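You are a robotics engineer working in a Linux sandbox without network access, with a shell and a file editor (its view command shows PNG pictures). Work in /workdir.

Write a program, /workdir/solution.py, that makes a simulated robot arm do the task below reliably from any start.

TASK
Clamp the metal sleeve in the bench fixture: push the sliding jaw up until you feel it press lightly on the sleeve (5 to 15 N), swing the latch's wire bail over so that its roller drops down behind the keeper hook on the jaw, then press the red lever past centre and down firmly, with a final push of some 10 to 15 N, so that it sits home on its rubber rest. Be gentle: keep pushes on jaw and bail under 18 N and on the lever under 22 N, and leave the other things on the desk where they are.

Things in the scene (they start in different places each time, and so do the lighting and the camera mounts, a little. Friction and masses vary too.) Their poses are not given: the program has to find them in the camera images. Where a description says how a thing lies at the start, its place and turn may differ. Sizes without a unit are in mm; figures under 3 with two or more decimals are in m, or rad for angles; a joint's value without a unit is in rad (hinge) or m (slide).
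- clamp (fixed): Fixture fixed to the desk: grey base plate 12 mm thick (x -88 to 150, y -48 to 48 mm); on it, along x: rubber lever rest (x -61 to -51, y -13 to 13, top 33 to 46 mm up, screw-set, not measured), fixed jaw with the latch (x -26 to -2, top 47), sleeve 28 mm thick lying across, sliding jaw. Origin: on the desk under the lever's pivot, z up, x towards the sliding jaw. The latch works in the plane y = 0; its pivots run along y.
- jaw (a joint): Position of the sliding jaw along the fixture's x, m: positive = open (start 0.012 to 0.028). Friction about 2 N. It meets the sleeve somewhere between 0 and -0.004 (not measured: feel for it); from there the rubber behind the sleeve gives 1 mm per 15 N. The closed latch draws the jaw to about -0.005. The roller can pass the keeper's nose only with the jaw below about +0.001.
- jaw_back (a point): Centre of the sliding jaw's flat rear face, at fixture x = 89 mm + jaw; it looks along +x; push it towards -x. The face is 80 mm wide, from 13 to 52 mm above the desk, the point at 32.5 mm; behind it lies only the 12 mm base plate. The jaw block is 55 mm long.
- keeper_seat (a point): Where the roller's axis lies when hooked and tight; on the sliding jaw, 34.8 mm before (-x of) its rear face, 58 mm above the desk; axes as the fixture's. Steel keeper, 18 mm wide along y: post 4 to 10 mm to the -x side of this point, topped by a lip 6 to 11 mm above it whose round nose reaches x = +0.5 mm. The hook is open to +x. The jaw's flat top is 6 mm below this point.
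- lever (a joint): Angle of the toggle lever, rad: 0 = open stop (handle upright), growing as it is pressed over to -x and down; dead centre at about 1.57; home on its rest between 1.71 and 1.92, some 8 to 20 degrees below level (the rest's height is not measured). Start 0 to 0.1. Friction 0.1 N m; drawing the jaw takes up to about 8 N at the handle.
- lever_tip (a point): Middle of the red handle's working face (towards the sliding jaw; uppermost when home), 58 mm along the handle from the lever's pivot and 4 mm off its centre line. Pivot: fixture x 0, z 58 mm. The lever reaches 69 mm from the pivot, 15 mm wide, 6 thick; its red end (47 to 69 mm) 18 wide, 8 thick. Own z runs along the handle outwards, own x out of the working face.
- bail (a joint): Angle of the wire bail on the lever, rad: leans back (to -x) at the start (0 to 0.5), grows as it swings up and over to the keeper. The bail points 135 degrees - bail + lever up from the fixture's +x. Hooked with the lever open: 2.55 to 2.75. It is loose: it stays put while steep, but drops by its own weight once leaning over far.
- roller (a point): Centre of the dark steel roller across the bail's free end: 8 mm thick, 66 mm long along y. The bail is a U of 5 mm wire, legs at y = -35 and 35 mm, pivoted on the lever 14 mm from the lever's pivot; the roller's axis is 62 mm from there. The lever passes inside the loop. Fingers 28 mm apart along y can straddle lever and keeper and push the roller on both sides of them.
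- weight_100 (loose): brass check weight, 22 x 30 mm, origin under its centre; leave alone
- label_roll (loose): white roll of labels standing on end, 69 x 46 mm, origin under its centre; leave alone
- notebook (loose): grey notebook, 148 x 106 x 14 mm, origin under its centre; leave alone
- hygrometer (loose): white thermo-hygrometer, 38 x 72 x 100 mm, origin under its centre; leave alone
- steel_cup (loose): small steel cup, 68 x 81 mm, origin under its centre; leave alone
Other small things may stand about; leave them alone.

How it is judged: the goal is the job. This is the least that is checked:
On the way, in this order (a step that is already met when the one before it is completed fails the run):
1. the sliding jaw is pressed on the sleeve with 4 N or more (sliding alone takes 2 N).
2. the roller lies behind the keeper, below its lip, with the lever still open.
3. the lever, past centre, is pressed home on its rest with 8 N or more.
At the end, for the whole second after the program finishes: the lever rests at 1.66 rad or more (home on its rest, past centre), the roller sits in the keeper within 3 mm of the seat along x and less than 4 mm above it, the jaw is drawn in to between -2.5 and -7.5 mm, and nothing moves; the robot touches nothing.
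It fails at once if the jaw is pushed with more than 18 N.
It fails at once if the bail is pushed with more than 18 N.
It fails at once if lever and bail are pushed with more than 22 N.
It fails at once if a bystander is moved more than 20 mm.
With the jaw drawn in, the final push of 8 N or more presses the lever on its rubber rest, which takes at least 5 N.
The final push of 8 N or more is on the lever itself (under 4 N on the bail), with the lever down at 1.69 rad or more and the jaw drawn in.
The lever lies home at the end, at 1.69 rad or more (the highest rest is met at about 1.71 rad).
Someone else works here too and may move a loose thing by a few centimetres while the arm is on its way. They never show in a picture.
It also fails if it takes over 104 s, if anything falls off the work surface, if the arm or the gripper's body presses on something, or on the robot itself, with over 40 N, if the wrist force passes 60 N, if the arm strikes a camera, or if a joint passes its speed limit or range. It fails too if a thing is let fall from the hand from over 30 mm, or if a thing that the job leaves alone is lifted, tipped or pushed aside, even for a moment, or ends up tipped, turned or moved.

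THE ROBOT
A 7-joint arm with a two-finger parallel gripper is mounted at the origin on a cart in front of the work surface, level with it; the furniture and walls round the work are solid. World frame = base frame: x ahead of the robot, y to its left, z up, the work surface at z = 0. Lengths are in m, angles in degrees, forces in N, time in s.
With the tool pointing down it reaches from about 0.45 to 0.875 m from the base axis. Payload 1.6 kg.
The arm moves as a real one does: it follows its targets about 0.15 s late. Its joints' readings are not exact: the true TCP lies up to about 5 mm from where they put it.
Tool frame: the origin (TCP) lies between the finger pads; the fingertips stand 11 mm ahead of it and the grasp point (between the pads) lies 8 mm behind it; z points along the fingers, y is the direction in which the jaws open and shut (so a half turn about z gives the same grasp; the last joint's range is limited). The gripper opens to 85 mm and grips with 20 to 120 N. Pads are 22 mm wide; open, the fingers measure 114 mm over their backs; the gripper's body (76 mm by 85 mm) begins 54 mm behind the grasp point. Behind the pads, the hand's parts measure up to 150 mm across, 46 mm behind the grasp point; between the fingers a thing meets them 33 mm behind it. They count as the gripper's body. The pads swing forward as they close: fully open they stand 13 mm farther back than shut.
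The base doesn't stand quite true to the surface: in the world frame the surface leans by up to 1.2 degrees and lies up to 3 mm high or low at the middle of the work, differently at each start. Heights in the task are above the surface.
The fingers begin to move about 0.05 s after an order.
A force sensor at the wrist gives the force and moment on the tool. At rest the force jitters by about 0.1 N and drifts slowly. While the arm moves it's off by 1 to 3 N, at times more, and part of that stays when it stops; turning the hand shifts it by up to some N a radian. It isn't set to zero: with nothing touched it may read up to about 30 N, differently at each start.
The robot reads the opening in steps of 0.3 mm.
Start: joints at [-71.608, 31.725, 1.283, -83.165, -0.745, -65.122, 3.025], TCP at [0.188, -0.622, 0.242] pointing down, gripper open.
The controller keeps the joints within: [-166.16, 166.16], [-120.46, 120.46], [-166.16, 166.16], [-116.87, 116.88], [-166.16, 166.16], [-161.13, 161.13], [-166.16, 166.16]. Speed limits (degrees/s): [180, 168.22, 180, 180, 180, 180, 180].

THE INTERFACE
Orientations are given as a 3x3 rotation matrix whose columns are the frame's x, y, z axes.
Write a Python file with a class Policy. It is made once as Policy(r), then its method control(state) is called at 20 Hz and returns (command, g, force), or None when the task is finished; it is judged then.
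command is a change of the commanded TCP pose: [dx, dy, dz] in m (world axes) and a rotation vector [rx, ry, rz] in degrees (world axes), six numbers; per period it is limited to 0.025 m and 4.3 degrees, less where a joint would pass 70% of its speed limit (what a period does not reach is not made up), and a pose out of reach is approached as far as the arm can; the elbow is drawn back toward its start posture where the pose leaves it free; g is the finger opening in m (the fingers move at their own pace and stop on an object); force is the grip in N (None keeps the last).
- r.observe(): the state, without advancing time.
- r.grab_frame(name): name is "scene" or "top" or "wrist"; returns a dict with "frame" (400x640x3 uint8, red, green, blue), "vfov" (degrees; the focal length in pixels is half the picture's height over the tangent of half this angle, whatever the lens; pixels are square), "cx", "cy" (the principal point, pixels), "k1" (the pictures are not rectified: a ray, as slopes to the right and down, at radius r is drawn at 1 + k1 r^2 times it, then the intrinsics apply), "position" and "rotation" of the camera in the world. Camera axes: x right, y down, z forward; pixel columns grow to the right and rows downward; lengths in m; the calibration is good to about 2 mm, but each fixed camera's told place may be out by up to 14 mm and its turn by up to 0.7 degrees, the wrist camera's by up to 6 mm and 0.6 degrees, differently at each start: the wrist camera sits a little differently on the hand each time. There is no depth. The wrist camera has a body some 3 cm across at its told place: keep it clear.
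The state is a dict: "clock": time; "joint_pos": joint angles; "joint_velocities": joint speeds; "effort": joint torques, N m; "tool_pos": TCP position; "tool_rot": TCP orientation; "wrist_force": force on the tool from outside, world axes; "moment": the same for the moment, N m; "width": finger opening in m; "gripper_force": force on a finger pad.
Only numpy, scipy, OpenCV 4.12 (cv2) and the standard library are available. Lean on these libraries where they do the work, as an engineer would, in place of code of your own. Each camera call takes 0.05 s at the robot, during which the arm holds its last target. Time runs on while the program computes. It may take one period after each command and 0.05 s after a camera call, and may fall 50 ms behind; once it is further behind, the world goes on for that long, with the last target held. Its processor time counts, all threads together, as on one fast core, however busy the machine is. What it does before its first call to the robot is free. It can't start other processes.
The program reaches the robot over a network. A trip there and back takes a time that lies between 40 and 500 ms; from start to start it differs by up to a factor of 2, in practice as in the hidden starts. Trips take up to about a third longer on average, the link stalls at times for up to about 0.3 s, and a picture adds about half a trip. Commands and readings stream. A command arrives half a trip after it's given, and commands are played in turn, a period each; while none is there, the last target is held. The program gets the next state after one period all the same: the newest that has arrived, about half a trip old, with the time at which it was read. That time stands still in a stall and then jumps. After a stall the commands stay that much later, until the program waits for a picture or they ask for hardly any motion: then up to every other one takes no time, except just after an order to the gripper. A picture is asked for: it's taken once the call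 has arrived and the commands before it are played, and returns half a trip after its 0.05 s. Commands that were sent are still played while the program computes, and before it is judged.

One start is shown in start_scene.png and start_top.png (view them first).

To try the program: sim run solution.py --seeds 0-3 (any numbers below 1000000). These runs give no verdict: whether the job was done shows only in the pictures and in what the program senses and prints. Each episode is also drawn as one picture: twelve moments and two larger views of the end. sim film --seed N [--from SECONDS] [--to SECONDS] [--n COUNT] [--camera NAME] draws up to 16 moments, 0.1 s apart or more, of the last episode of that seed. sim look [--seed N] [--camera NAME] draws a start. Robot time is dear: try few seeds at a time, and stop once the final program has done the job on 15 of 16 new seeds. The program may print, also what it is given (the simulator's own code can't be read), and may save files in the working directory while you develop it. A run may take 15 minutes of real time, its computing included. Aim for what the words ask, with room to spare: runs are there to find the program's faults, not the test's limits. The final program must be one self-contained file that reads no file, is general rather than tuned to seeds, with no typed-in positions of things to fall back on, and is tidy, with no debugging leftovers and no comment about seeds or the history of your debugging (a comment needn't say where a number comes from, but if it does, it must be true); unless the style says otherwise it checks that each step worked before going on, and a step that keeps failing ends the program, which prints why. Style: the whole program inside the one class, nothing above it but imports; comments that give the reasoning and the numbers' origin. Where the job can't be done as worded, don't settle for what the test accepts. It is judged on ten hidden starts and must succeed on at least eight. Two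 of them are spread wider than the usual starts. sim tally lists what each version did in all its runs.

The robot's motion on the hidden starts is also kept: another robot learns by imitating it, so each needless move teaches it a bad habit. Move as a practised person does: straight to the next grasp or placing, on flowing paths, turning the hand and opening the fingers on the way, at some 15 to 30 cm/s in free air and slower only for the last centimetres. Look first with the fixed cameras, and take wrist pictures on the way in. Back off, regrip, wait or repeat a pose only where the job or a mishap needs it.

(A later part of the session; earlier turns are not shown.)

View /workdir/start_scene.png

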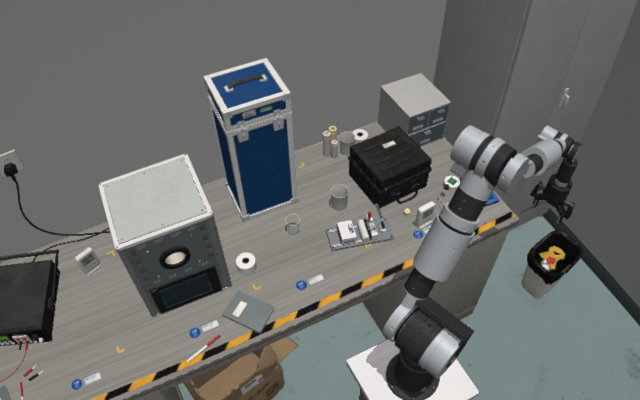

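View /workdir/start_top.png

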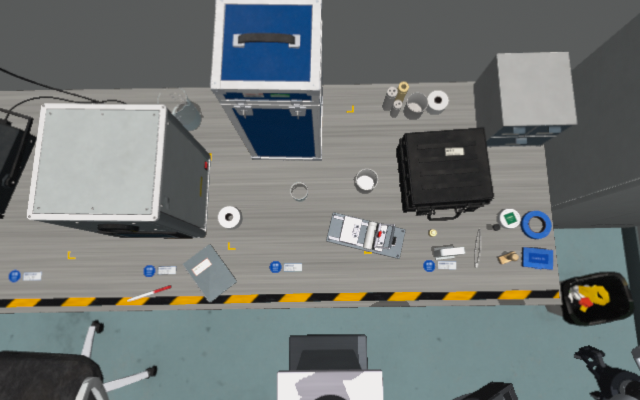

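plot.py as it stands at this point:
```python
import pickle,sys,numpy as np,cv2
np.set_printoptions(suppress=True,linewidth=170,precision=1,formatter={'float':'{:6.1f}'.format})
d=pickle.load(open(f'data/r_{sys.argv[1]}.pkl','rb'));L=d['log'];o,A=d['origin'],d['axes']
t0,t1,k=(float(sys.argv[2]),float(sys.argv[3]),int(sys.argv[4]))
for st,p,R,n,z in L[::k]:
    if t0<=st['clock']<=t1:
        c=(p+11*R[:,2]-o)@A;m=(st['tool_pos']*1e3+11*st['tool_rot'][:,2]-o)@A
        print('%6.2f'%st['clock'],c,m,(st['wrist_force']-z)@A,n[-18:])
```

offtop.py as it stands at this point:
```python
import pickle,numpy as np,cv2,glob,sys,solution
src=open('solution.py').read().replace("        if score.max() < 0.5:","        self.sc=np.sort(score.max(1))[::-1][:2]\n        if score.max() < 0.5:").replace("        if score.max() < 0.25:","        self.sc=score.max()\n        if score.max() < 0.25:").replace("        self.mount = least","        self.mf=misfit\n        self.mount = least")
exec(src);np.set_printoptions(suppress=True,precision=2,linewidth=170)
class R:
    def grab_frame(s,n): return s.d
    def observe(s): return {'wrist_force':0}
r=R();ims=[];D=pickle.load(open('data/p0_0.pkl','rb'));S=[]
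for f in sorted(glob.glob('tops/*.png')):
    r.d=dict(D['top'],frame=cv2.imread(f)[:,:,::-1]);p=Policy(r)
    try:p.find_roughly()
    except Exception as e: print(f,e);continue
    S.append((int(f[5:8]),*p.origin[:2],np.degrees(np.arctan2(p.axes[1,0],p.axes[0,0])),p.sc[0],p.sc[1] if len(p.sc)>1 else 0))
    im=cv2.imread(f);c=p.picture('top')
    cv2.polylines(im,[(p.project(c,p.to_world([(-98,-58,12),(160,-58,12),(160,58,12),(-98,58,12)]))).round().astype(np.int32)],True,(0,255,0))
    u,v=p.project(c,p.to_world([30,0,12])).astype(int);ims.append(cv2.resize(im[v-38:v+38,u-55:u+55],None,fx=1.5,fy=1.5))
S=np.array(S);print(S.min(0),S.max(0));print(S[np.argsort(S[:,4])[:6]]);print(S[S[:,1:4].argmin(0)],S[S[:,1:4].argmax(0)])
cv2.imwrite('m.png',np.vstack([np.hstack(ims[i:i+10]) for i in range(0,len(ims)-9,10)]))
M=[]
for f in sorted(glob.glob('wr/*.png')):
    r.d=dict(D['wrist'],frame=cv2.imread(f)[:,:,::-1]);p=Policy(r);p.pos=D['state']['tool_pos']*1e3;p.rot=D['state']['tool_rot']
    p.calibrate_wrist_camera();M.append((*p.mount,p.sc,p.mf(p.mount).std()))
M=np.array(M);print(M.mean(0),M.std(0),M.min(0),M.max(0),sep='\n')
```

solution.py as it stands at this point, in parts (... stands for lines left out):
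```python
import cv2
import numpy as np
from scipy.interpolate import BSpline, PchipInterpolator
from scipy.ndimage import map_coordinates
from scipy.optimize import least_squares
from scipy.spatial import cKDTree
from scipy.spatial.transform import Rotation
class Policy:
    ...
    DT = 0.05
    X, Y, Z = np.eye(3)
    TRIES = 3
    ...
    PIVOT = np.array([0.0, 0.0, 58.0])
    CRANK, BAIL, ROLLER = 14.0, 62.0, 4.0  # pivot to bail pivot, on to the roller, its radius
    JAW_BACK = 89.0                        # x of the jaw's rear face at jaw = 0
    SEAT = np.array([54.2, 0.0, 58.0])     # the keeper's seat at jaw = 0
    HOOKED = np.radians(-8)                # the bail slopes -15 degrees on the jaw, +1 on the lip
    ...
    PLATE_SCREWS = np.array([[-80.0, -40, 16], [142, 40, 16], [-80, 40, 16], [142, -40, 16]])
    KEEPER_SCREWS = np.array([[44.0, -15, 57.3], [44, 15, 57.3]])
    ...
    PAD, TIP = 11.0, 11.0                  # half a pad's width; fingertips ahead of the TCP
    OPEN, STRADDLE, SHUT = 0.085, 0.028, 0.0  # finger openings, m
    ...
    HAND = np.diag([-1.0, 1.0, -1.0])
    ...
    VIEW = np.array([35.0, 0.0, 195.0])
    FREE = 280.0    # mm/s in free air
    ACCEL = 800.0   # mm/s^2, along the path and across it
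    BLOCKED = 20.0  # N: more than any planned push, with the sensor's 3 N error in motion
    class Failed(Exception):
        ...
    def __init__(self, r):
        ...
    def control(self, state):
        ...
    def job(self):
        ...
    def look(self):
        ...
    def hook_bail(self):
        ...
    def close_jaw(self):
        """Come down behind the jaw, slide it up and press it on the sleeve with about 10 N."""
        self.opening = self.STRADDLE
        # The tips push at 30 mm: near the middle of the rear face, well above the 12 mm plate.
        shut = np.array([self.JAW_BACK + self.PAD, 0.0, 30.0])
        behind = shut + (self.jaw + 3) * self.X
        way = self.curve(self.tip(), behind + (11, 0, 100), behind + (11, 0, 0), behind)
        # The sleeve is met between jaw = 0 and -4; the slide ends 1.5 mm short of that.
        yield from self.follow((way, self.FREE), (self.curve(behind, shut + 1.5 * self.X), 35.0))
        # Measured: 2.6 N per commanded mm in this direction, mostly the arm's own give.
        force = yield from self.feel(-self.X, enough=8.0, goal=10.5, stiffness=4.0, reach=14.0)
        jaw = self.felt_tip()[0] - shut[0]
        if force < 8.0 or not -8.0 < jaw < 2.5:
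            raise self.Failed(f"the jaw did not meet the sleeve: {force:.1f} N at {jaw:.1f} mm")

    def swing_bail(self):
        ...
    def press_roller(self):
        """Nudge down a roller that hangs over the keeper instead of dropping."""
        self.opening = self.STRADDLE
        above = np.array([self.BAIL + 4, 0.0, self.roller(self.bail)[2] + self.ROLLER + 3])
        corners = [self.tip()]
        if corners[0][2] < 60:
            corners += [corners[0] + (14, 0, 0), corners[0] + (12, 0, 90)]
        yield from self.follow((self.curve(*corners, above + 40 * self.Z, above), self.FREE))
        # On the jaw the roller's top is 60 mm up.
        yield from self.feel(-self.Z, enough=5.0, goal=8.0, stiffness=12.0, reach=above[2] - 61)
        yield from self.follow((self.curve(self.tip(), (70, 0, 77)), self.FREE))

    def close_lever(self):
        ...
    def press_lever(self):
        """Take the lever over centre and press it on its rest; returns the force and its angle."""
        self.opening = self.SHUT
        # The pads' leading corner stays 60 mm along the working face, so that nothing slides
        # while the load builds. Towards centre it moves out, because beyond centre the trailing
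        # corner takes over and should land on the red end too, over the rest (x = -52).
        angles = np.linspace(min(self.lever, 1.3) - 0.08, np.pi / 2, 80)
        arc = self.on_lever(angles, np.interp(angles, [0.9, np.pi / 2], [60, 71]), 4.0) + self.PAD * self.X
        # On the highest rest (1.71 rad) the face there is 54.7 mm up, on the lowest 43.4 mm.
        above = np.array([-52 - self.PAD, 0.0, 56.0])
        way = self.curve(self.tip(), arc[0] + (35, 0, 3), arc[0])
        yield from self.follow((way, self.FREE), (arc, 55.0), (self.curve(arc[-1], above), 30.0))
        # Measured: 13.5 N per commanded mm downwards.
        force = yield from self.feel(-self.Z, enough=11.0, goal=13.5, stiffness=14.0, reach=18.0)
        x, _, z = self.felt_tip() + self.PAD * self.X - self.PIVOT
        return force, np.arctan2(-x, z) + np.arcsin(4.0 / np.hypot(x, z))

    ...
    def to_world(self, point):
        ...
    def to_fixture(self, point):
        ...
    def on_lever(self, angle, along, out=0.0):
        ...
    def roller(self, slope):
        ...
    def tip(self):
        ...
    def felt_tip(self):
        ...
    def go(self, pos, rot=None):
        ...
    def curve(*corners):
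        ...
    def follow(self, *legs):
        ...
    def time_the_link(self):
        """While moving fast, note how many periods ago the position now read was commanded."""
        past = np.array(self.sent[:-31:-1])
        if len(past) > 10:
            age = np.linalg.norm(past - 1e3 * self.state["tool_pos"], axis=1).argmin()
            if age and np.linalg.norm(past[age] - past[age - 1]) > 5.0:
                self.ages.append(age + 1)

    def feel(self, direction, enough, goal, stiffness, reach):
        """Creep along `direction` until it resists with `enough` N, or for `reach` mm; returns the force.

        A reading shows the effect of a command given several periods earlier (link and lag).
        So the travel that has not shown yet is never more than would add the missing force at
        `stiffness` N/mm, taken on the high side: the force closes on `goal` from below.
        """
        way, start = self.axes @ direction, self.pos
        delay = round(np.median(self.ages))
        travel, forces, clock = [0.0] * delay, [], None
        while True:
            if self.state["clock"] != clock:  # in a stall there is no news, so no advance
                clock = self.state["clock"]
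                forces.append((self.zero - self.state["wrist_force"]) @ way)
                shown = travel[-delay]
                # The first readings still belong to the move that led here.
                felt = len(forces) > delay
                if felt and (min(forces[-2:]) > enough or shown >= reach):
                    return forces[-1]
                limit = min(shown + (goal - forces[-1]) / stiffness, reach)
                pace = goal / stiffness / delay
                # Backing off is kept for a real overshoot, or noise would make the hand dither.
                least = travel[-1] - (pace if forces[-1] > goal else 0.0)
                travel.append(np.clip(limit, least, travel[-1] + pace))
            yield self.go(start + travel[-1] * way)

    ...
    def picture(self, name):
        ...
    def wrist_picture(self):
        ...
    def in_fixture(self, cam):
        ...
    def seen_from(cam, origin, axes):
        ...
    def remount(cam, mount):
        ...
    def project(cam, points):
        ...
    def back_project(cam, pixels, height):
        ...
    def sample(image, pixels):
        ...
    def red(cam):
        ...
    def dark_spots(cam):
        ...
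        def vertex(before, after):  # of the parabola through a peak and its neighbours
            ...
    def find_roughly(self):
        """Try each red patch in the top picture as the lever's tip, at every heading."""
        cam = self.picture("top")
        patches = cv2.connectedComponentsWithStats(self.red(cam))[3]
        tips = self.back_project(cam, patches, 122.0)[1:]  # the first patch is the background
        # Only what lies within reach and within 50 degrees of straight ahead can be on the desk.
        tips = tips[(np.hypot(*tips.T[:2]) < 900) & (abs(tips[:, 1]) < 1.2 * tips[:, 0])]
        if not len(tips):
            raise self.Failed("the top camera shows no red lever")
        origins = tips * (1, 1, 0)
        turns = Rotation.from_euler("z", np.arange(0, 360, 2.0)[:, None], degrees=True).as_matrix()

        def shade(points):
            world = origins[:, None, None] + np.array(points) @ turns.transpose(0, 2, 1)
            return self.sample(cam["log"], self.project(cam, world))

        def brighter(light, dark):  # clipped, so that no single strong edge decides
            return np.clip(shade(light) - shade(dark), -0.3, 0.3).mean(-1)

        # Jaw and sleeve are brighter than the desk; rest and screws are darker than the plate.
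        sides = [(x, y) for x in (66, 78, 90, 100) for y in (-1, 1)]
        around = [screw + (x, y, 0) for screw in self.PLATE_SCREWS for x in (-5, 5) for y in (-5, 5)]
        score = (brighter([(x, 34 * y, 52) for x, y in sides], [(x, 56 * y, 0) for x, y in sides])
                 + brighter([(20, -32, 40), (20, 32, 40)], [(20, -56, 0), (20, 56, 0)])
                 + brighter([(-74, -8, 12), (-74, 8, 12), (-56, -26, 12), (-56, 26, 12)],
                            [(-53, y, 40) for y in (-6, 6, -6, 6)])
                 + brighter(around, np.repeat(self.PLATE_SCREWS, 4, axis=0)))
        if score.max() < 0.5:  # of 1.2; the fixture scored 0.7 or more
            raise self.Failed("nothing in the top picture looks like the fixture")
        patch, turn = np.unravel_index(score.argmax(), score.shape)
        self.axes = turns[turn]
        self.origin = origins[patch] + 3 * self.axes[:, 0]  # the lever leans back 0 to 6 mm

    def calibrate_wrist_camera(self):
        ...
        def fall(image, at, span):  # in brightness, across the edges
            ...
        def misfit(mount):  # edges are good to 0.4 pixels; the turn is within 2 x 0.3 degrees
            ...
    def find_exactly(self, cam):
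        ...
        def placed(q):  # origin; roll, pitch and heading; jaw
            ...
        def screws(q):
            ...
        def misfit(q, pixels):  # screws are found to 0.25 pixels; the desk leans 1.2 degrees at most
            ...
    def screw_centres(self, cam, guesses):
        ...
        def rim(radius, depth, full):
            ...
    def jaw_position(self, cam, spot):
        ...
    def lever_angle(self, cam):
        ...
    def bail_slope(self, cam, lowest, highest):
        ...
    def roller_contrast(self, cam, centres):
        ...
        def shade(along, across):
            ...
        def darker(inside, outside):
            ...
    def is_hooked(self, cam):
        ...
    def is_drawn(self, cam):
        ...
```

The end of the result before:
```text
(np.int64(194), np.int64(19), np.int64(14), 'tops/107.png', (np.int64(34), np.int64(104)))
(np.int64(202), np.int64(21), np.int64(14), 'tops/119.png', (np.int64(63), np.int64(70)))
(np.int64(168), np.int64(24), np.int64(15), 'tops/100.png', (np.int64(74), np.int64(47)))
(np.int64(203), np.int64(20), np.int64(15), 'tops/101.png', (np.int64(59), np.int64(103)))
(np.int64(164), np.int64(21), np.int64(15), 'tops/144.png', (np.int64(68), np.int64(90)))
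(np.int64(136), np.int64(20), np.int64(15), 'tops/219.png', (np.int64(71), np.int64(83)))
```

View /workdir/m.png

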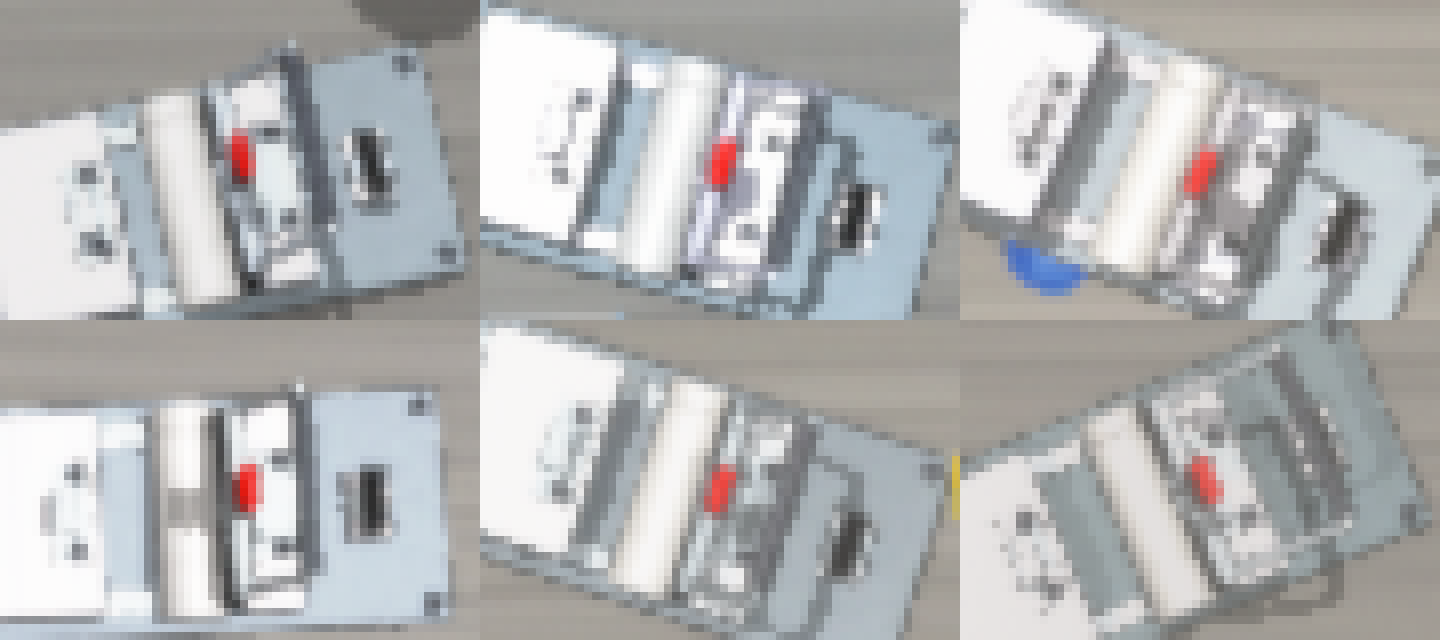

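```bash
cd /workdir; python3 - <<'E'
s=open('solution.py').read()
def rep(a,b):
    global s
    assert s.count(a)==1,a
    s=s.replace(a,b)
rep('''        origins = tips * (1, 1, 0)
''','''        # The lever may lean back 6 mm, so the origin is sought round about each tip, pixel by pixel.
        origins = (tips[:, None] * (1, 1, 0) + np.mgrid[-6:7:3, -6:7:3, 0:1].reshape(3, -1).T).reshape(-1, 3)
''')
rep("np.arange(0, 360, 2.0)","np.arange(0, 360, 3.0)")
rep('''        patch, turn = np.unravel_index(score.argmax(), score.shape)
        self.axes = turns[turn]
        self.origin = origins[patch] + 3 * self.axes[:, 0]  # the lever leans back 0 to 6 mm
''','''        place, turn = np.unravel_index(score.argmax(), score.shape)
        self.origin, self.axes = origins[place], turns[turn]
''')
rep("[(-53, y, 40) for y in (-6, 6, -6, 6)]","[(-56, y, 40) for y in (-6, 6, -6, 6)]")
open('solution.py','w').write(s)
E
sed -i 's/self.sc=np.sort(score.max(1))/self.sc=np.sort(score.max(1).reshape(-1,25).max(1))/' offtop.py; time python3 offtop.py | head -14
cat > sab.py <<'E'

_Q=Policy
class Policy(_Q):
    n=0;m=0
    def follow(s,*legs):
        if len(legs)==2 and legs[1][1]==80.0:
            s.n+=1
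            if s.n<=2:
                arc=legs[1][0]; k=np.argmax(arc[:,0]>(-5 if s.n==1 else 30)); print('SABOTAGE swing')
                legs=(legs[0],(arc[:k],80.),(s.curve(arc[k-1],arc[k-1]+(-10,0,10),arc[k-1]+(-10,0,40)),100.))
                if s.n==2: s.fake=True
        if len(legs)==3 and s.m==0:
            s.m=1; print('SABOTAGE lever'); legs=(legs[0],(legs[1][0][:35],55.))
            s.skip=True
        yield from super().follow(*legs)
    def feel(s,*a,**k):
        if getattr(s,'skip',0): s.skip=False; yield from s.follow((s.curve(s.tip(),s.tip()+(10,0,10)),100.)); return 0.
        return (yield from super().feel(*a,**k))
E
cat > sab2.py <<'E'

_Q=Policy
class Policy(_Q):
    n=0
    def close_jaw(s):
        s.n+=1
        if s.n>1: yield from super().close_jaw(); return
        print('SABOTAGE jaw left at +10'); s.opening=s.STRADDLE
        b=np.array([103+s.jaw,0,30.]); yield from s.follow((s.curve(s.tip(),b+(11,0,100),b+(11,0,0),b),280.),(s.curve(b,(110,0,30)),35.))
E
cat solution.py devtail.py sab.py > dev.py; sim run dev.py --seeds 190;  cat solution.py devtail.py sab2.py > dev.py; sim run dev.py --seeds 141
```

```text
[ 100.    436.36 -215.87   63.      0.77    0.31] [219.   683.99 222.12 114.     1.2    0.62]
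[[ 133.    508.08  -62.23   93.      0.77    0.35]
 [ 206.    506.12  -82.72   78.      0.87    0.35]
 [ 117.    517.12 -142.77   81.      0.88    0.43]
 [ 148.    556.74   83.23   96.      0.9     0.39]
 [ 110.    517.65   53.82   90.      0.9     0.37]
 [ 126.    562.06  119.93  114.      0.93    0.43]]
[[ 156.    436.36 -215.87   72.      1.01    0.35]
 [ 156.    436.36 -215.87   72.      1.01    0.35]
 [ 209.    521.13   -3.01   63.      1.05    0.42]] [[210.   683.99 -71.08  96.     1.16   0.36]
 [141.   556.43 222.12  75.     1.09   0.37]
 [126.   562.06 119.93 114.     0.93   0.43]]
[-1.53  1.74 -0.35 -0.04  0.04 -0.18  0.47  0.57]
[2.26 2.23 2.77 0.17 0.23 0.24 0.02 0.16]
seed 190: ran (25.85 s, 0.12 s of it while the program computed)
  peaks (forces smoothed over 0.04 s; joint_speed as a share of its limit): {'wrist_N': 11.5, 'joint_speed': 0.2}
  printed:
    exact True [ 501.9 -106.3   -5.1] moved [-17.  -5.  -5.] [ 0.2 -0.7 96.7] mount [ 0.6 -0.6 -1.9 -0.1  0.3 -0.1]
      jaw 22.6 lever 0.04 bail 123 0.3
      feel 8.2 N tip [96.9 -0.3 30.8] cmd [94.9 -0.  30. ] t 5.2-6.4 delay 6.0
    SABOTAGE swing
    SABOTAGE lever
      hooked False jaw 1.0 slope -21.0 contrast 0.11
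    exact True [ 501.8 -106.2   -5.1] moved [-0.  0. -0.] [ 0.3 -0.8 96.7] mount [ 0.6 -0.6 -1.9 -0.1  0.3 -0.1]
      jaw -1.6 lever 0.07 bail 80 0.3
    SABOTAGE swing
      hooked False jaw -1.75 slope 14.5 contrast 0.10
    exact True [ 501.8 -106.2   -5.2] moved [-0. -0. -0.] [ 0.3 -0.8 96.7] mount [ 0.6 -0.6 -1.9 -0.1  0.3 -0.1]
      jaw -1.4 lever 0.07 bail -13 0.27
      lever angle 1.64
      drawn jaw -5.25 roller dx -0.5 0.3 lever 1.76
      feel 11.6 N tip [-63.5  -0.1  45.5] cmd [-63.   -0.   43.8] t 19.0-23.3 delay 6.0
      lever angle 1.88
      drawn jaw -5.0 roller dx -0.5 0.3 lever 1.95
    Done: the sleeve is clamped.
    log 8 j4 min -116 j7 max 87
seed 190 drawn, picture: /workdir/pics/film_16_190.png
1 run
seed 141: ran (34.3 s, 0.06 s of it while the program computed)
  peaks (forces smoothed over 0.04 s; joint_speed as a share of its limit): {'wrist_N': 12.7, 'joint_speed': 0.22}
  printed:
    exact True [555.6 185.7   2.2] moved [4. 7. 2.] [ 0.8 -0.2 75. ] mount [-2.8 -1.8  2.6  0.2  0.1 -0.2]
      jaw 13.7 lever 0.07 bail 122 0.3
    SABOTAGE jaw left at +10
      hooked False jaw 12.75 slope 1.5 contrast 0.25
    exact True [555.5 185.8   1.8] moved [-0.  0. -0.] [ 0.8 -0.4 75. ] mount [-2.8 -1.8  2.6  0.2  0.1 -0.2]
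      jaw 13.2 lever 0.04 bail 0 0.3
      feel 8.5 N tip [97.5 -0.2 30.7] cmd [94.3  0.  30. ] t 12.6-14.2 delay 7.0
      feel -0.1 N tip [65.9  0.  61.5] cmd [66. -0. 61.] t 15.2-25.3 delay 7.0
      hooked True jaw -0.75 slope -14.0 contrast 0.30
      feel 11.7 N tip [-63.1  -0.   51.2] cmd [-63.   -0.   49.7] t 28.7-31.6 delay 7.0
      lever angle 1.78
      drawn jaw -4.75 roller dx -1.0 0.3 lever 1.84
    Done: the sleeve is clamped.
    log 9 j4 min -106 j7 max 136
seed 141 drawn, picture: /workdir/pics/film_17_141.png
1 run

real	0m11.694s
user	0m11.899s
sys	0m0.482s
```

```bash
cd /workdir; cat solution.py devtail.py > dev.py; sim run dev.py --seeds 156,210,214,183,133
```

```text
seed 156: ran (16.28 s, 0.08 s of it while the program computed)
  peaks (forces smoothed over 0.04 s; joint_speed as a share of its limit): {'wrist_N': 12.96, 'joint_speed': 0.27}
  printed:
    exact True [ 424.5 -224.4    0. ] moved [-10.  18.   0.] [ 0.   0.4 70.1] mount [-3.2 -1.2 -2.5 -0.3  0.2 -0.2]
      jaw 14.2 lever 0.07 bail 139 0.27
      feel 8.3 N tip [96.4 -0.1 30. ] cmd [94.6 -0.  30. ] t 4.4-5.6 delay 6.0
      hooked True jaw -3.0 slope -14.5 contrast 0.30
      feel 12.8 N tip [-63.1  -0.1  53.8] cmd [-63.   -0.   52.9] t 12.3-13.7 delay 6.0
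      lever angle 1.73
      drawn jaw -5.25 roller dx -1.25 0.3 lever 1.79
    Done: the sleeve is clamped.
    log 11 j4 min -116 j7 max 95
seed 210: ran (24.26 s, 0.07 s of it while the program computed)
  peaks (forces smoothed over 0.04 s; joint_speed as a share of its limit): {'wrist_N': 11.84, 'joint_speed': 0.16}
  printed:
    exact True [ 653.6 -104.2   -3.3] moved [-4. 25. -3.] [ 0.6 -0.1 94.9] mount [-4.9 -2.8 -1.4 -0.5  0.2  0.2]
      jaw 27.2 lever 0.07 bail 119 0.3
      feel 8.2 N tip [94.4 -0.1 30.8] cmd [92.7  0.  30. ] t 5.9-8.6 delay 10.0
      hooked True jaw -2.75 slope -16.5 contrast 0.30
      feel 11.5 N tip [-63.5  -0.2  47.5] cmd [-63.   -0.   45.5] t 14.9-21.7 delay 10.0
      lever angle 1.84
      drawn jaw -5.5 roller dx -1.0 0.3 lever 1.90
    Done: the sleeve is clamped.
    log 13 j4 min -93 j7 max 91
seed 214: ran (19.16 s, 0.07 s of it while the program computed)
  peaks (forces smoothed over 0.04 s; joint_speed as a share of its limit): {'wrist_N': 13.56, 'joint_speed': 0.43}
  printed:
    exact True [449.8 -32.8  -3.5] moved [ 1. 10. -4.] [-1.000e-01 -9.000e-01  1.082e+02] mount [-2.5  4.  -0.8  0.  -0.1 -0.5]
      jaw 26.6 lever 0.06 bail 123 0.3
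      feel 8.5 N tip [96.   0.  30.8] cmd [94.2  0.  30. ] t 5.6-7.2 delay 7.0
      hooked True jaw -3.0 slope -14.0 contrast 0.30
      feel 11.6 N tip [-63.5   0.   51.8] cmd [-63.  -0.  50.] t 13.6-16.4 delay 7.0
      lever angle 1.76
      drawn jaw -5.25 roller dx -1.25 0.3 lever 1.84
    Done: the sleeve is clamped.
    log 12 j4 min -117 j7 max 73
seed 183: ran (17.82 s, 0.13 s of it while the program computed)
  peaks (forces smoothed over 0.04 s; joint_speed as a share of its limit): {'wrist_N': 13.4, 'joint_speed': 0.23}
  printed:
    exact True [490.4 156.2   3.6] moved [-22.   3.   4.] [ 1.3 -0.6 70.3] mount [ 2.5 -1.  -0.7 -0.  -0.1  0.1]
      jaw 27.4 lever 0.04 bail 115 0.27
      feel 8.3 N tip [98.7 -0.4 30.6] cmd [96.6 -0.  30. ] t 6.3-7.3 delay 6.0
      hooked True jaw -0.25 slope -13.5 contrast 0.29
      feel 13.1 N tip [-63.1  -0.1  53.5] cmd [-63.   -0.   52.2] t 13.6-15.2 delay 6.0
      lever angle 1.73
      drawn jaw -5.25 roller dx -0.5 0.29 lever 1.83
    Done: the sleeve is clamped.
    log 10 j4 min -115 j7 max 140
seed 133: ran (18.91 s, 0.14 s of it while the program computed)
  peaks (forces smoothed over 0.04 s; joint_speed as a share of its limit): {'wrist_N': 13.35, 'joint_speed': 0.2}
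  printed:
    exact True [499.7 -77.3  -2.3] moved [-14.  -8.  -2.] [ 0.4  0.3 93.2] mount [-1.8  4.   2.8 -0.3  0.2 -0.4]
      jaw 15.5 lever 0.01 bail 141 0.3
      feel 9.5 N tip [98.  -0.  30.1] cmd [95.7  0.  30. ] t 5.4-6.7 delay 7.0
      hooked True jaw -1.25 slope -14.5 contrast 0.30
      feel 12.1 N tip [-63.   -0.   50.9] cmd [-63.   0.  50.] t 13.5-16.2 delay 7.0
      lever angle 1.78
      drawn jaw -5.0 roller dx -0.75 0.3 lever 1.85
    Done: the sleeve is clamped.
    log 14 j4 min -115 j7 max 95
seed 133 drawn, picture: /workdir/pics/film_22_133.png
seed 156 drawn, picture: /workdir/pics/film_22_156.png
seed 183 drawn, picture: /workdir/pics/film_22_183.png
seed 210 drawn, picture: /workdir/pics/film_22_210.png
seed 214 drawn, picture: /workdir/pics/film_22_214.png
5 run
```

```bash
cd /workdir; python3 - <<'E'
import pickle,numpy as np
for k in (13,5,12,11,14):
    L=pickle.load(open(f'data/r_{k}.pkl','rb'))['log'];S=np.array([l[1] for l in L]);A=[]
    for i in range(12,len(L)):
        past=S[:i][:-31:-1];a=np.linalg.norm(past-1e3*L[i][0]['tool_pos'],axis=1).argmin()
        if a and np.linalg.norm(past[a]-past[a-1])>5:A.append(a+1)
    print(k,''.join('%x'%min(a,15) for a in A))
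E
python3 plot.py 13 20.3 22.2 1
```

View /workdir/pics/film_22_210.png

```text
13 aaaaaaaaaaaaaaaaaaaaaaaaaaaaaaaaaaaaaaaaaaaaaaaaaaa66666666666666666666666666666666666666666666666666666666
5 77777777777777777777777777777777777777777777777777778977789999999997777777777777777777777777777777777777777777777777777777777777777
12 7777777777777777777777777777777777777777777777777777777777777777777777777777777777777887777777778778888
11 6666666666666666666666666666666666666666666666666666666666666666666666666666666666666666666
14 777777777777777777777777777777777777777777777777777777777777777777777777777777777777777777777777777777777777
 20.32 [ -63.0   -0.0   46.1] [ -63.4   -0.1   47.7] [   1.0    1.3    5.5] ss_lever/feel/feel
 20.38 [ -63.0   -0.0   46.1] [ -63.4   -0.1   47.7] [   1.1    1.5    6.3] ss_lever/feel/feel
 20.43 [ -63.0    0.0   46.0] [ -63.5   -0.2   47.6] [   1.0    1.4    6.4] ss_lever/feel/feel
 20.48 [ -63.0    0.0   46.0] [ -63.5   -0.2   47.6] [   1.1    1.8    6.7] ss_lever/feel/feel
 20.52 [ -63.0    0.0   46.0] [ -63.4   -0.2   47.6] [   1.2    1.7    7.0] ss_lever/feel/feel
 20.57 [ -63.0   -0.0   46.0] [ -63.5   -0.2   47.6] [   1.3    1.9    7.2] ss_lever/feel/feel
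 20.62 [ -63.0    0.0   45.9] [ -63.4   -0.2   47.6] [   1.3    1.9    7.7] ss_lever/feel/feel
 20.68 [ -63.0    0.0   45.9] [ -63.5   -0.2   47.6] [   1.3    2.1    7.9] ss_lever/feel/feel
 20.73 [ -63.0    0.0   45.9] [ -63.5   -0.2   47.6] [   1.3    2.0    8.1] ss_lever/feel/feel
 20.77 [ -63.0   -0.0   45.8] [ -63.5   -0.2   47.6] [   1.4    2.0    8.4] ss_lever/feel/feel
 20.82 [ -63.0   -0.0   45.8] [ -63.5   -0.2   47.6] [   1.3    2.1    8.5] ss_lever/feel/feel
 20.88 [ -63.0   -0.0   45.8] [ -63.5   -0.2   47.6] [   1.4    2.3    8.8] ss_lever/feel/feel
 20.93 [ -63.0   -0.0   45.7] [ -63.5   -0.2   47.6] [   1.5    2.1    9.0] ss_lever/feel/feel
 20.98 [ -63.0   -0.0   45.7] [ -63.5   -0.2   47.6] [   1.6    2.1    9.1] ss_lever/feel/feel
 21.02 [ -63.0    0.0   45.7] [ -63.5   -0.2   47.6] [   1.5    2.3    9.4] ss_lever/feel/feel
 21.07 [ -63.0    0.0   45.7] [ -63.5   -0.2   47.6] [   1.7    2.3    9.5] ss_lever/feel/feel
 21.12 [ -63.0   -0.0   45.7] [ -63.5   -0.2   47.6] [   1.7    2.3    9.8] ss_lever/feel/feel
 21.18 [ -63.0   -0.0   45.6] [ -63.5   -0.2   47.6] [   1.5    2.5    9.9] ss_lever/feel/feel
 21.23 [ -63.0   -0.0   45.6] [ -63.5   -0.2   47.5] [   1.8    2.6   10.0] ss_lever/feel/feel
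 21.27 [ -63.0   -0.0   45.6] [ -63.5   -0.2   47.5] [   1.7    2.5   10.2] ss_lever/feel/feel
 21.32 [ -63.0    0.0   45.6] [ -63.5   -0.2   47.5] [   1.8    2.7   10.3] ss_lever/feel/feel
 21.38 [ -63.0    0.0   45.5] [ -63.5   -0.2   47.5] [   1.9    2.6   10.3] ss_lever/feel/feel
 21.43 [ -63.0    0.0   45.5] [ -63.5   -0.2   47.5] [   1.6    2.5   10.5] ss_lever/feel/feel
 21.48 [ -63.0    0.0   45.5] [ -63.5   -0.2   47.5] [   1.9    2.7   10.8] ss_lever/feel/feel
 21.52 [ -63.0    0.0   45.5] [ -63.5   -0.2   47.5] [   1.9    2.7   10.9] ss_lever/feel/feel
 21.57 [ -63.0   -0.0   45.5] [ -63.5   -0.2   47.5] [   2.0    2.8   10.9] ss_lever/feel/feel
 21.62 [ -63.0   -0.0   45.5] [ -63.5   -0.2   47.5] [   1.9    3.0   11.3] ss_lever/feel/feel
 21.68 [ -63.0    0.0   46.5] [ -63.5   -0.2   47.5] [   2.0    2.8   11.5] close_lever/follow
 21.72 [ -62.9   -0.0   49.4] [ -63.5   -0.2   47.5] [   1.8    2.8   11.5] close_lever/follow
 21.77 [ -62.4   -0.0   54.3] [ -63.5   -0.2   47.5] [   2.1    3.0   11.5] close_lever/follow
 21.82 [ -61.1   -0.0   61.0] [ -63.5   -0.2   47.5] [   1.7    2.9   11.4] close_lever/follow
 21.87 [ -58.2   -0.0   69.4] [ -63.5   -0.2   47.5] [   1.8    2.8   11.3] close_lever/follow
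 21.93 [ -53.2   -0.0   78.9] [ -63.4   -0.2   47.6] [   1.2    2.0    9.0] close_lever/follow
 21.97 [ -45.8    0.0   88.5] [ -63.4    0.0   48.1] [  -0.1    0.0   -0.9] close_lever/follow
 22.02 [ -36.0   -0.0   97.8] [ -63.2    1.0   50.0] [  -0.6    0.8   -1.6] close_lever/follow
 22.07 [ -24.9    0.0  106.0] [ -62.7    2.3   54.0] [  -1.0    0.7   -1.5] close_lever/follow
 22.12 [ -12.9    0.0  113.1] [ -60.9    2.6   62.0] [  -0.8    0.7   -1.2] close_lever/follow
 22.18 [  -0.4   -0.0  119.2] [ -57.3    2.0   71.1] [  -0.4    0.1   -0.8] close_lever/follow
```

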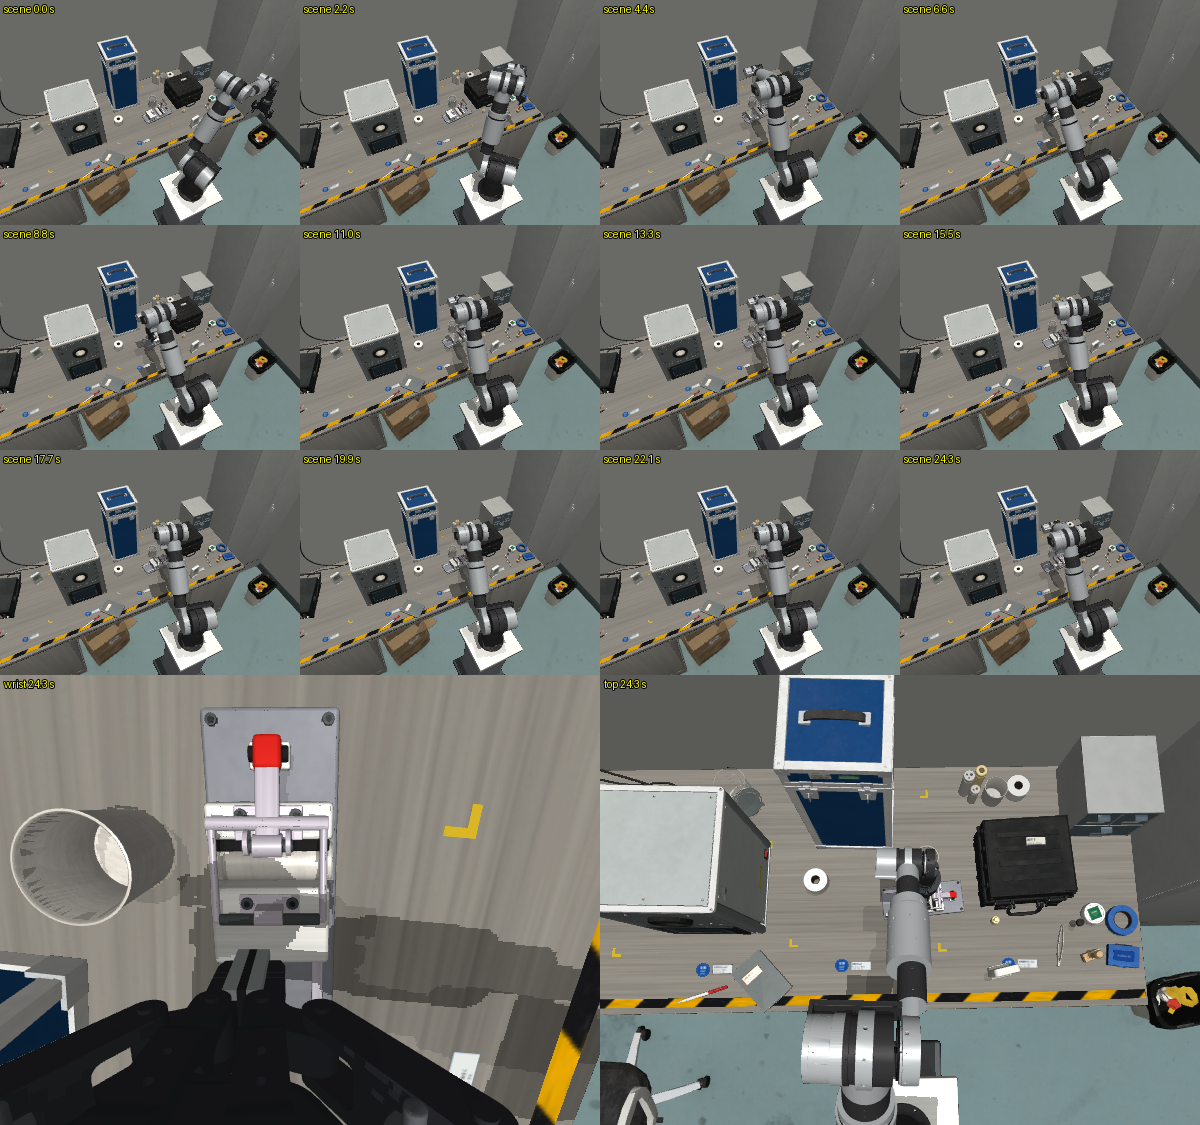

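```bash
cd /workdir; python3 - <<'E'
import pickle,numpy as np
for k in range(2,15):
    d=pickle.load(open(f'data/r_{k}.pkl','rb'));L=d['log'];A=d['axes']
    I=[i for i,l in enumerate(L) if 'press_lever/feel' in l[3]];F=np.array([((l[0]['wrist_force']-l[4])@A)[2] for l in L]);Z=np.array([l[1]@A[:,2] for l in L])
    e=I[-1]+5;c=[i for i in range(I[0]+8,e) if F[i]>1.5][0];D=6
    print(k,'r %.0f'%np.hypot(*L[I[-1]][1][:2]),'k %.1f'%((F[e]-F[c])/(Z[c-D]-Z[e-D])),'peak %.1f'%F[I[0]:e+3].max(),'time>8N %.2f'%((F[I[0]:e+5]>8).sum()*.05))
E
sim film --seed 141 --from 4.6 --to 6.1 --n 4 --camera scene; sim film --seed 141 --from 4.6 --to 6.1 --n 4 --camera top; ls -t pics | head -2
```

```text
2 r 582 k 8.2 peak 12.5 time>8N 0.85
3 r 458 k 12.4 peak 12.3 time>8N 0.85
4 r 593 k 6.8 peak 11.9 time>8N 0.65
5 r 464 k 11.0 peak 12.2 time>8N 0.65
6 r 525 k 8.9 peak 12.2 time>8N 0.65
7 r 690 k 5.9 peak 11.8 time>8N 0.90
picture: /workdir/pics/part_1_141.png
picture: /workdir/pics/part_2_141.png
part_2_141.png
part_1_141.png
Traceback (most recent call last):
  File "<stdin>", line 5, in <module>
IndexError: list index out of range
```

View /workdir/pics/part_2_141.png

View /workdir/pics/part_1_141.png

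```bash
cd /workdir; python3 - <<'E'
import pickle,numpy as np
for k in [2,3,4,5,6,7,10,11,12,13,14]:
    d=pickle.load(open(f'data/r_{k}.pkl','rb'));L=d['log'];A=d['axes']
    I=[i for i,l in enumerate(L) if 'press_lever/feel' in l[3]];F=np.array([((l[0]['wrist_force']-l[4])@A)[2] for l in L]);Z=np.array([l[1]@A[:,2] for l in L]);M=np.array([l[0]['tool_pos']@A[:,2]*1e3 for l in L])
    e=I[-1]+4;c=[i for i in range(I[0]+8,e) if F[i]>1.0][0]-1
    off=np.median((M[c-6:c]-Z[c-12:c-6]))
    print(k,'r %.0f'%np.hypot(*L[I[-1]][1][:2]),'k %.1f'%((F[e]-F[c])/(M[c]-off-Z[I[-1]])),F[c:e+1].round().astype(int))
E
```

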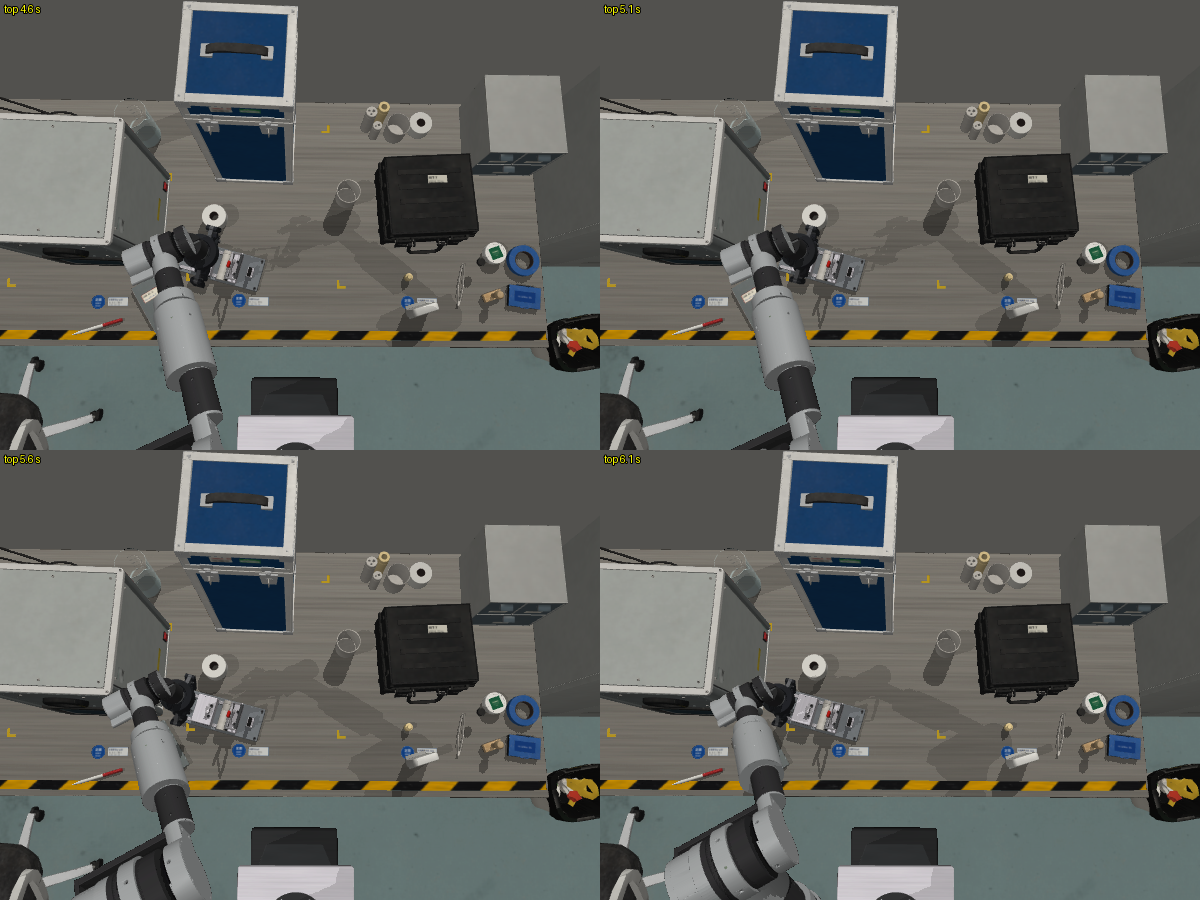

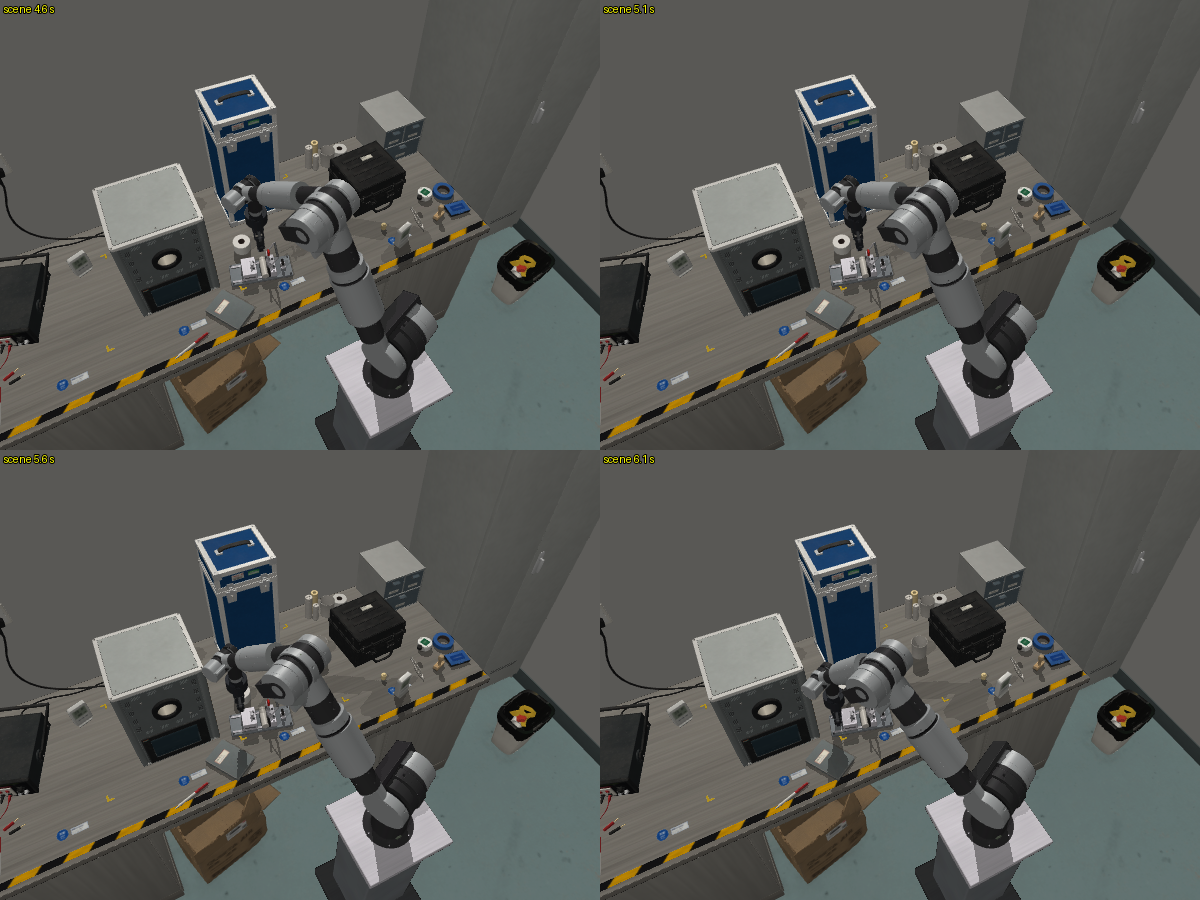

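```text
2 r 582 k 8.9 [ 1  3  4  5  6  8  8  8  9  9 10 10 11 11 11 11 12 12 12 12 12 13]
3 r 458 k 12.2 [ 0  2  4  5  7  8  9 10 10 10 11 11 11 12 12 12 12 12 12]
4 r 593 k 7.4 [ 1  3  4  5  6  7  7  8  8  9  9 10 10 10 11 11 11 12 12 12]
5 r 464 k 11.0 [ 0  2  3  4  6  7  9  9 10 10 11 11 11 12 12 12 12]
6 r 525 k 9.4 [ 1  3  4  6  7  8  9  9 10 10 11 11 12 12 12 12]
7 r 690 k 6.0 [ 0  2  2  3  4  5  6  7  7  8  8  9  9  9 10 10 10 10 11 11 11 11 12 12
 12 12]
10 r 480 k 10.7 [ 0  3  5  7  8 10 10 10 10 10 11 13 13 13 13 13]
11 r 493 k 10.1 [ 0  1  4  5  7  8  9  9  9 10 10 12 13 13 13 13]
12 r 479 k 10.9 [ 1  2  4  5  7  8 10 10 10 11 11 11 11 12 12 12 13]
13 r 681 k 6.9 [ 0  1  2  2  3  4  4  5  6  6  6  7  7  7  8  8  8  8  8  9  9  9  9  9
 10 10 10 10 10 10 10 11 11 11 11 11 11 12 11]
14 r 523 k 10.4 [ 1  3  4  5  7  8  9  9 10 10 10 11 11 12 12 12 12]
```

```bash
cd /workdir; python3 - <<'E'
s=open('solution.py').read()
def rep(a,b):
    global s
    assert s.count(a)==1,a
    s=s.replace(a,b)
rep('''        # Measured: 13.5 N per commanded mm downwards.
        force = yield from self.feel(-self.Z, enough=11.0, goal=13.5, stiffness=14.0, reach=18.0)
''','''        force = yield from self.feel(-self.Z, enough=11.0, goal=13.5, stiffness=self.stiffness_down(), reach=18.0)
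''')
rep("goal=8.0, stiffness=12.0,","goal=10.0, stiffness=self.stiffness_down(),")
rep('''    def feel(self,''','''    def stiffness_down(self):
        """N per commanded mm, pressing down: measured 12 at 460 mm from the base, 6.5 at 690 mm."""
        return 6000.0 / np.hypot(*self.pos[:2])

    def feel(self,''')
rep('''        delay = round(np.median(self.ages))
''','''        # A stall makes the commands late only until a creep like this one, so the low ages count.
        delay = round(np.percentile(self.ages, 10))
''')
rep("-8.0 < jaw < 2.5","-9.5 < jaw < 4.0")
rep("# Measured: 2.6 N per commanded mm in this direction, mostly the arm's own give.","# Measured: about 3 N per commanded mm in this direction, mostly the arm's own give.")
rep("the fixture scored 0.7 or more","the fixture scored 0.75 or more")
open('solution.py','w').write(s)
E
for s in $(seq 220 379); do f=$(sim look --seed $s --camera top | sed 's/picture: //'); mv $f tops/$s.png; done
cat >> offtop.py <<'E'
a=np.radians(S[:,3]);J=S[:,1:3]+130*np.c_[np.cos(a),np.sin(a)]
for name,d in (('instr',np.hypot(np.maximum(589-J[:,0],0),np.maximum(382-J[:,1],0))),('blue',np.hypot(np.maximum(833-J[:,0],0),np.maximum(11-J[:,1],0))),('near',np.hypot(*(S[:,1:3]-70*np.c_[np.cos(a),np.sin(a)]).T))):
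    i=np.argsort(d)[:5];print(name,np.c_[S[i,:4],d[i]])
E
python3 offtop.py
```

```text
[ 100.    436.36 -215.87   63.      0.77    0.  ] [379.   694.47 222.12 114.     1.2    0.62]
[[ 133.    508.08  -62.23   93.      0.77    0.35]
 [ 295.    517.22 -123.47  105.      0.83    0.42]
 [ 362.    451.52  -31.98   72.      0.84    0.33]
 [ 206.    506.12  -82.72   78.      0.87    0.35]
 [ 231.    556.38   -4.88   87.      0.88    0.41]
 [ 117.    517.12 -142.77   81.      0.88    0.43]]
[[ 156.    436.36 -215.87   72.      1.01    0.35]
 [ 156.    436.36 -215.87   72.      1.01    0.35]
 [ 209.    521.13   -3.01   63.      1.05    0.42]] [[274.   694.47  13.17 105.     1.     0.33]
 [141.   556.43 222.12  75.     1.09   0.37]
 [126.   562.06 119.93 114.     0.93   0.43]]
[-1.53  1.74 -0.35 -0.04  0.04 -0.18  0.47  0.57]
[2.26 2.23 2.77 0.17 0.23 0.24 0.02 0.16]
[-6.48 -3.   -5.75 -0.35 -0.56 -0.7   0.41  0.37]
[2.72 7.09 4.81 0.44 0.44 0.36 0.5  1.2 ]
instr [[141.   556.43 222.12  75.    34.31]
 [371.   535.63 178.74  72.    80.71]
 [204.   537.64 164.6   78.    93.47]
 [183.   517.61 166.59  69.    97.26]
 [315.   591.01 156.71  99.    98.61]]
blue [[327.   662.08  26.25  75.   137.28]
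 [296.   655.37  27.05  72.   137.45]
 [372.   654.74  95.59  72.   138.09]
 [234.   674.5   53.53  81.   138.16]
 [104.   653.06  -7.52  72.   139.77]]
near [[279.   442.07  92.77  78.   428.21]
 [182.   436.86  18.16  81.   428.95]
 [150.   443.81  77.16  81.   432.93]
 [362.   451.52 -31.98  72.   441.04]
 [136.   450.27  28.01  81.   441.24]]
```

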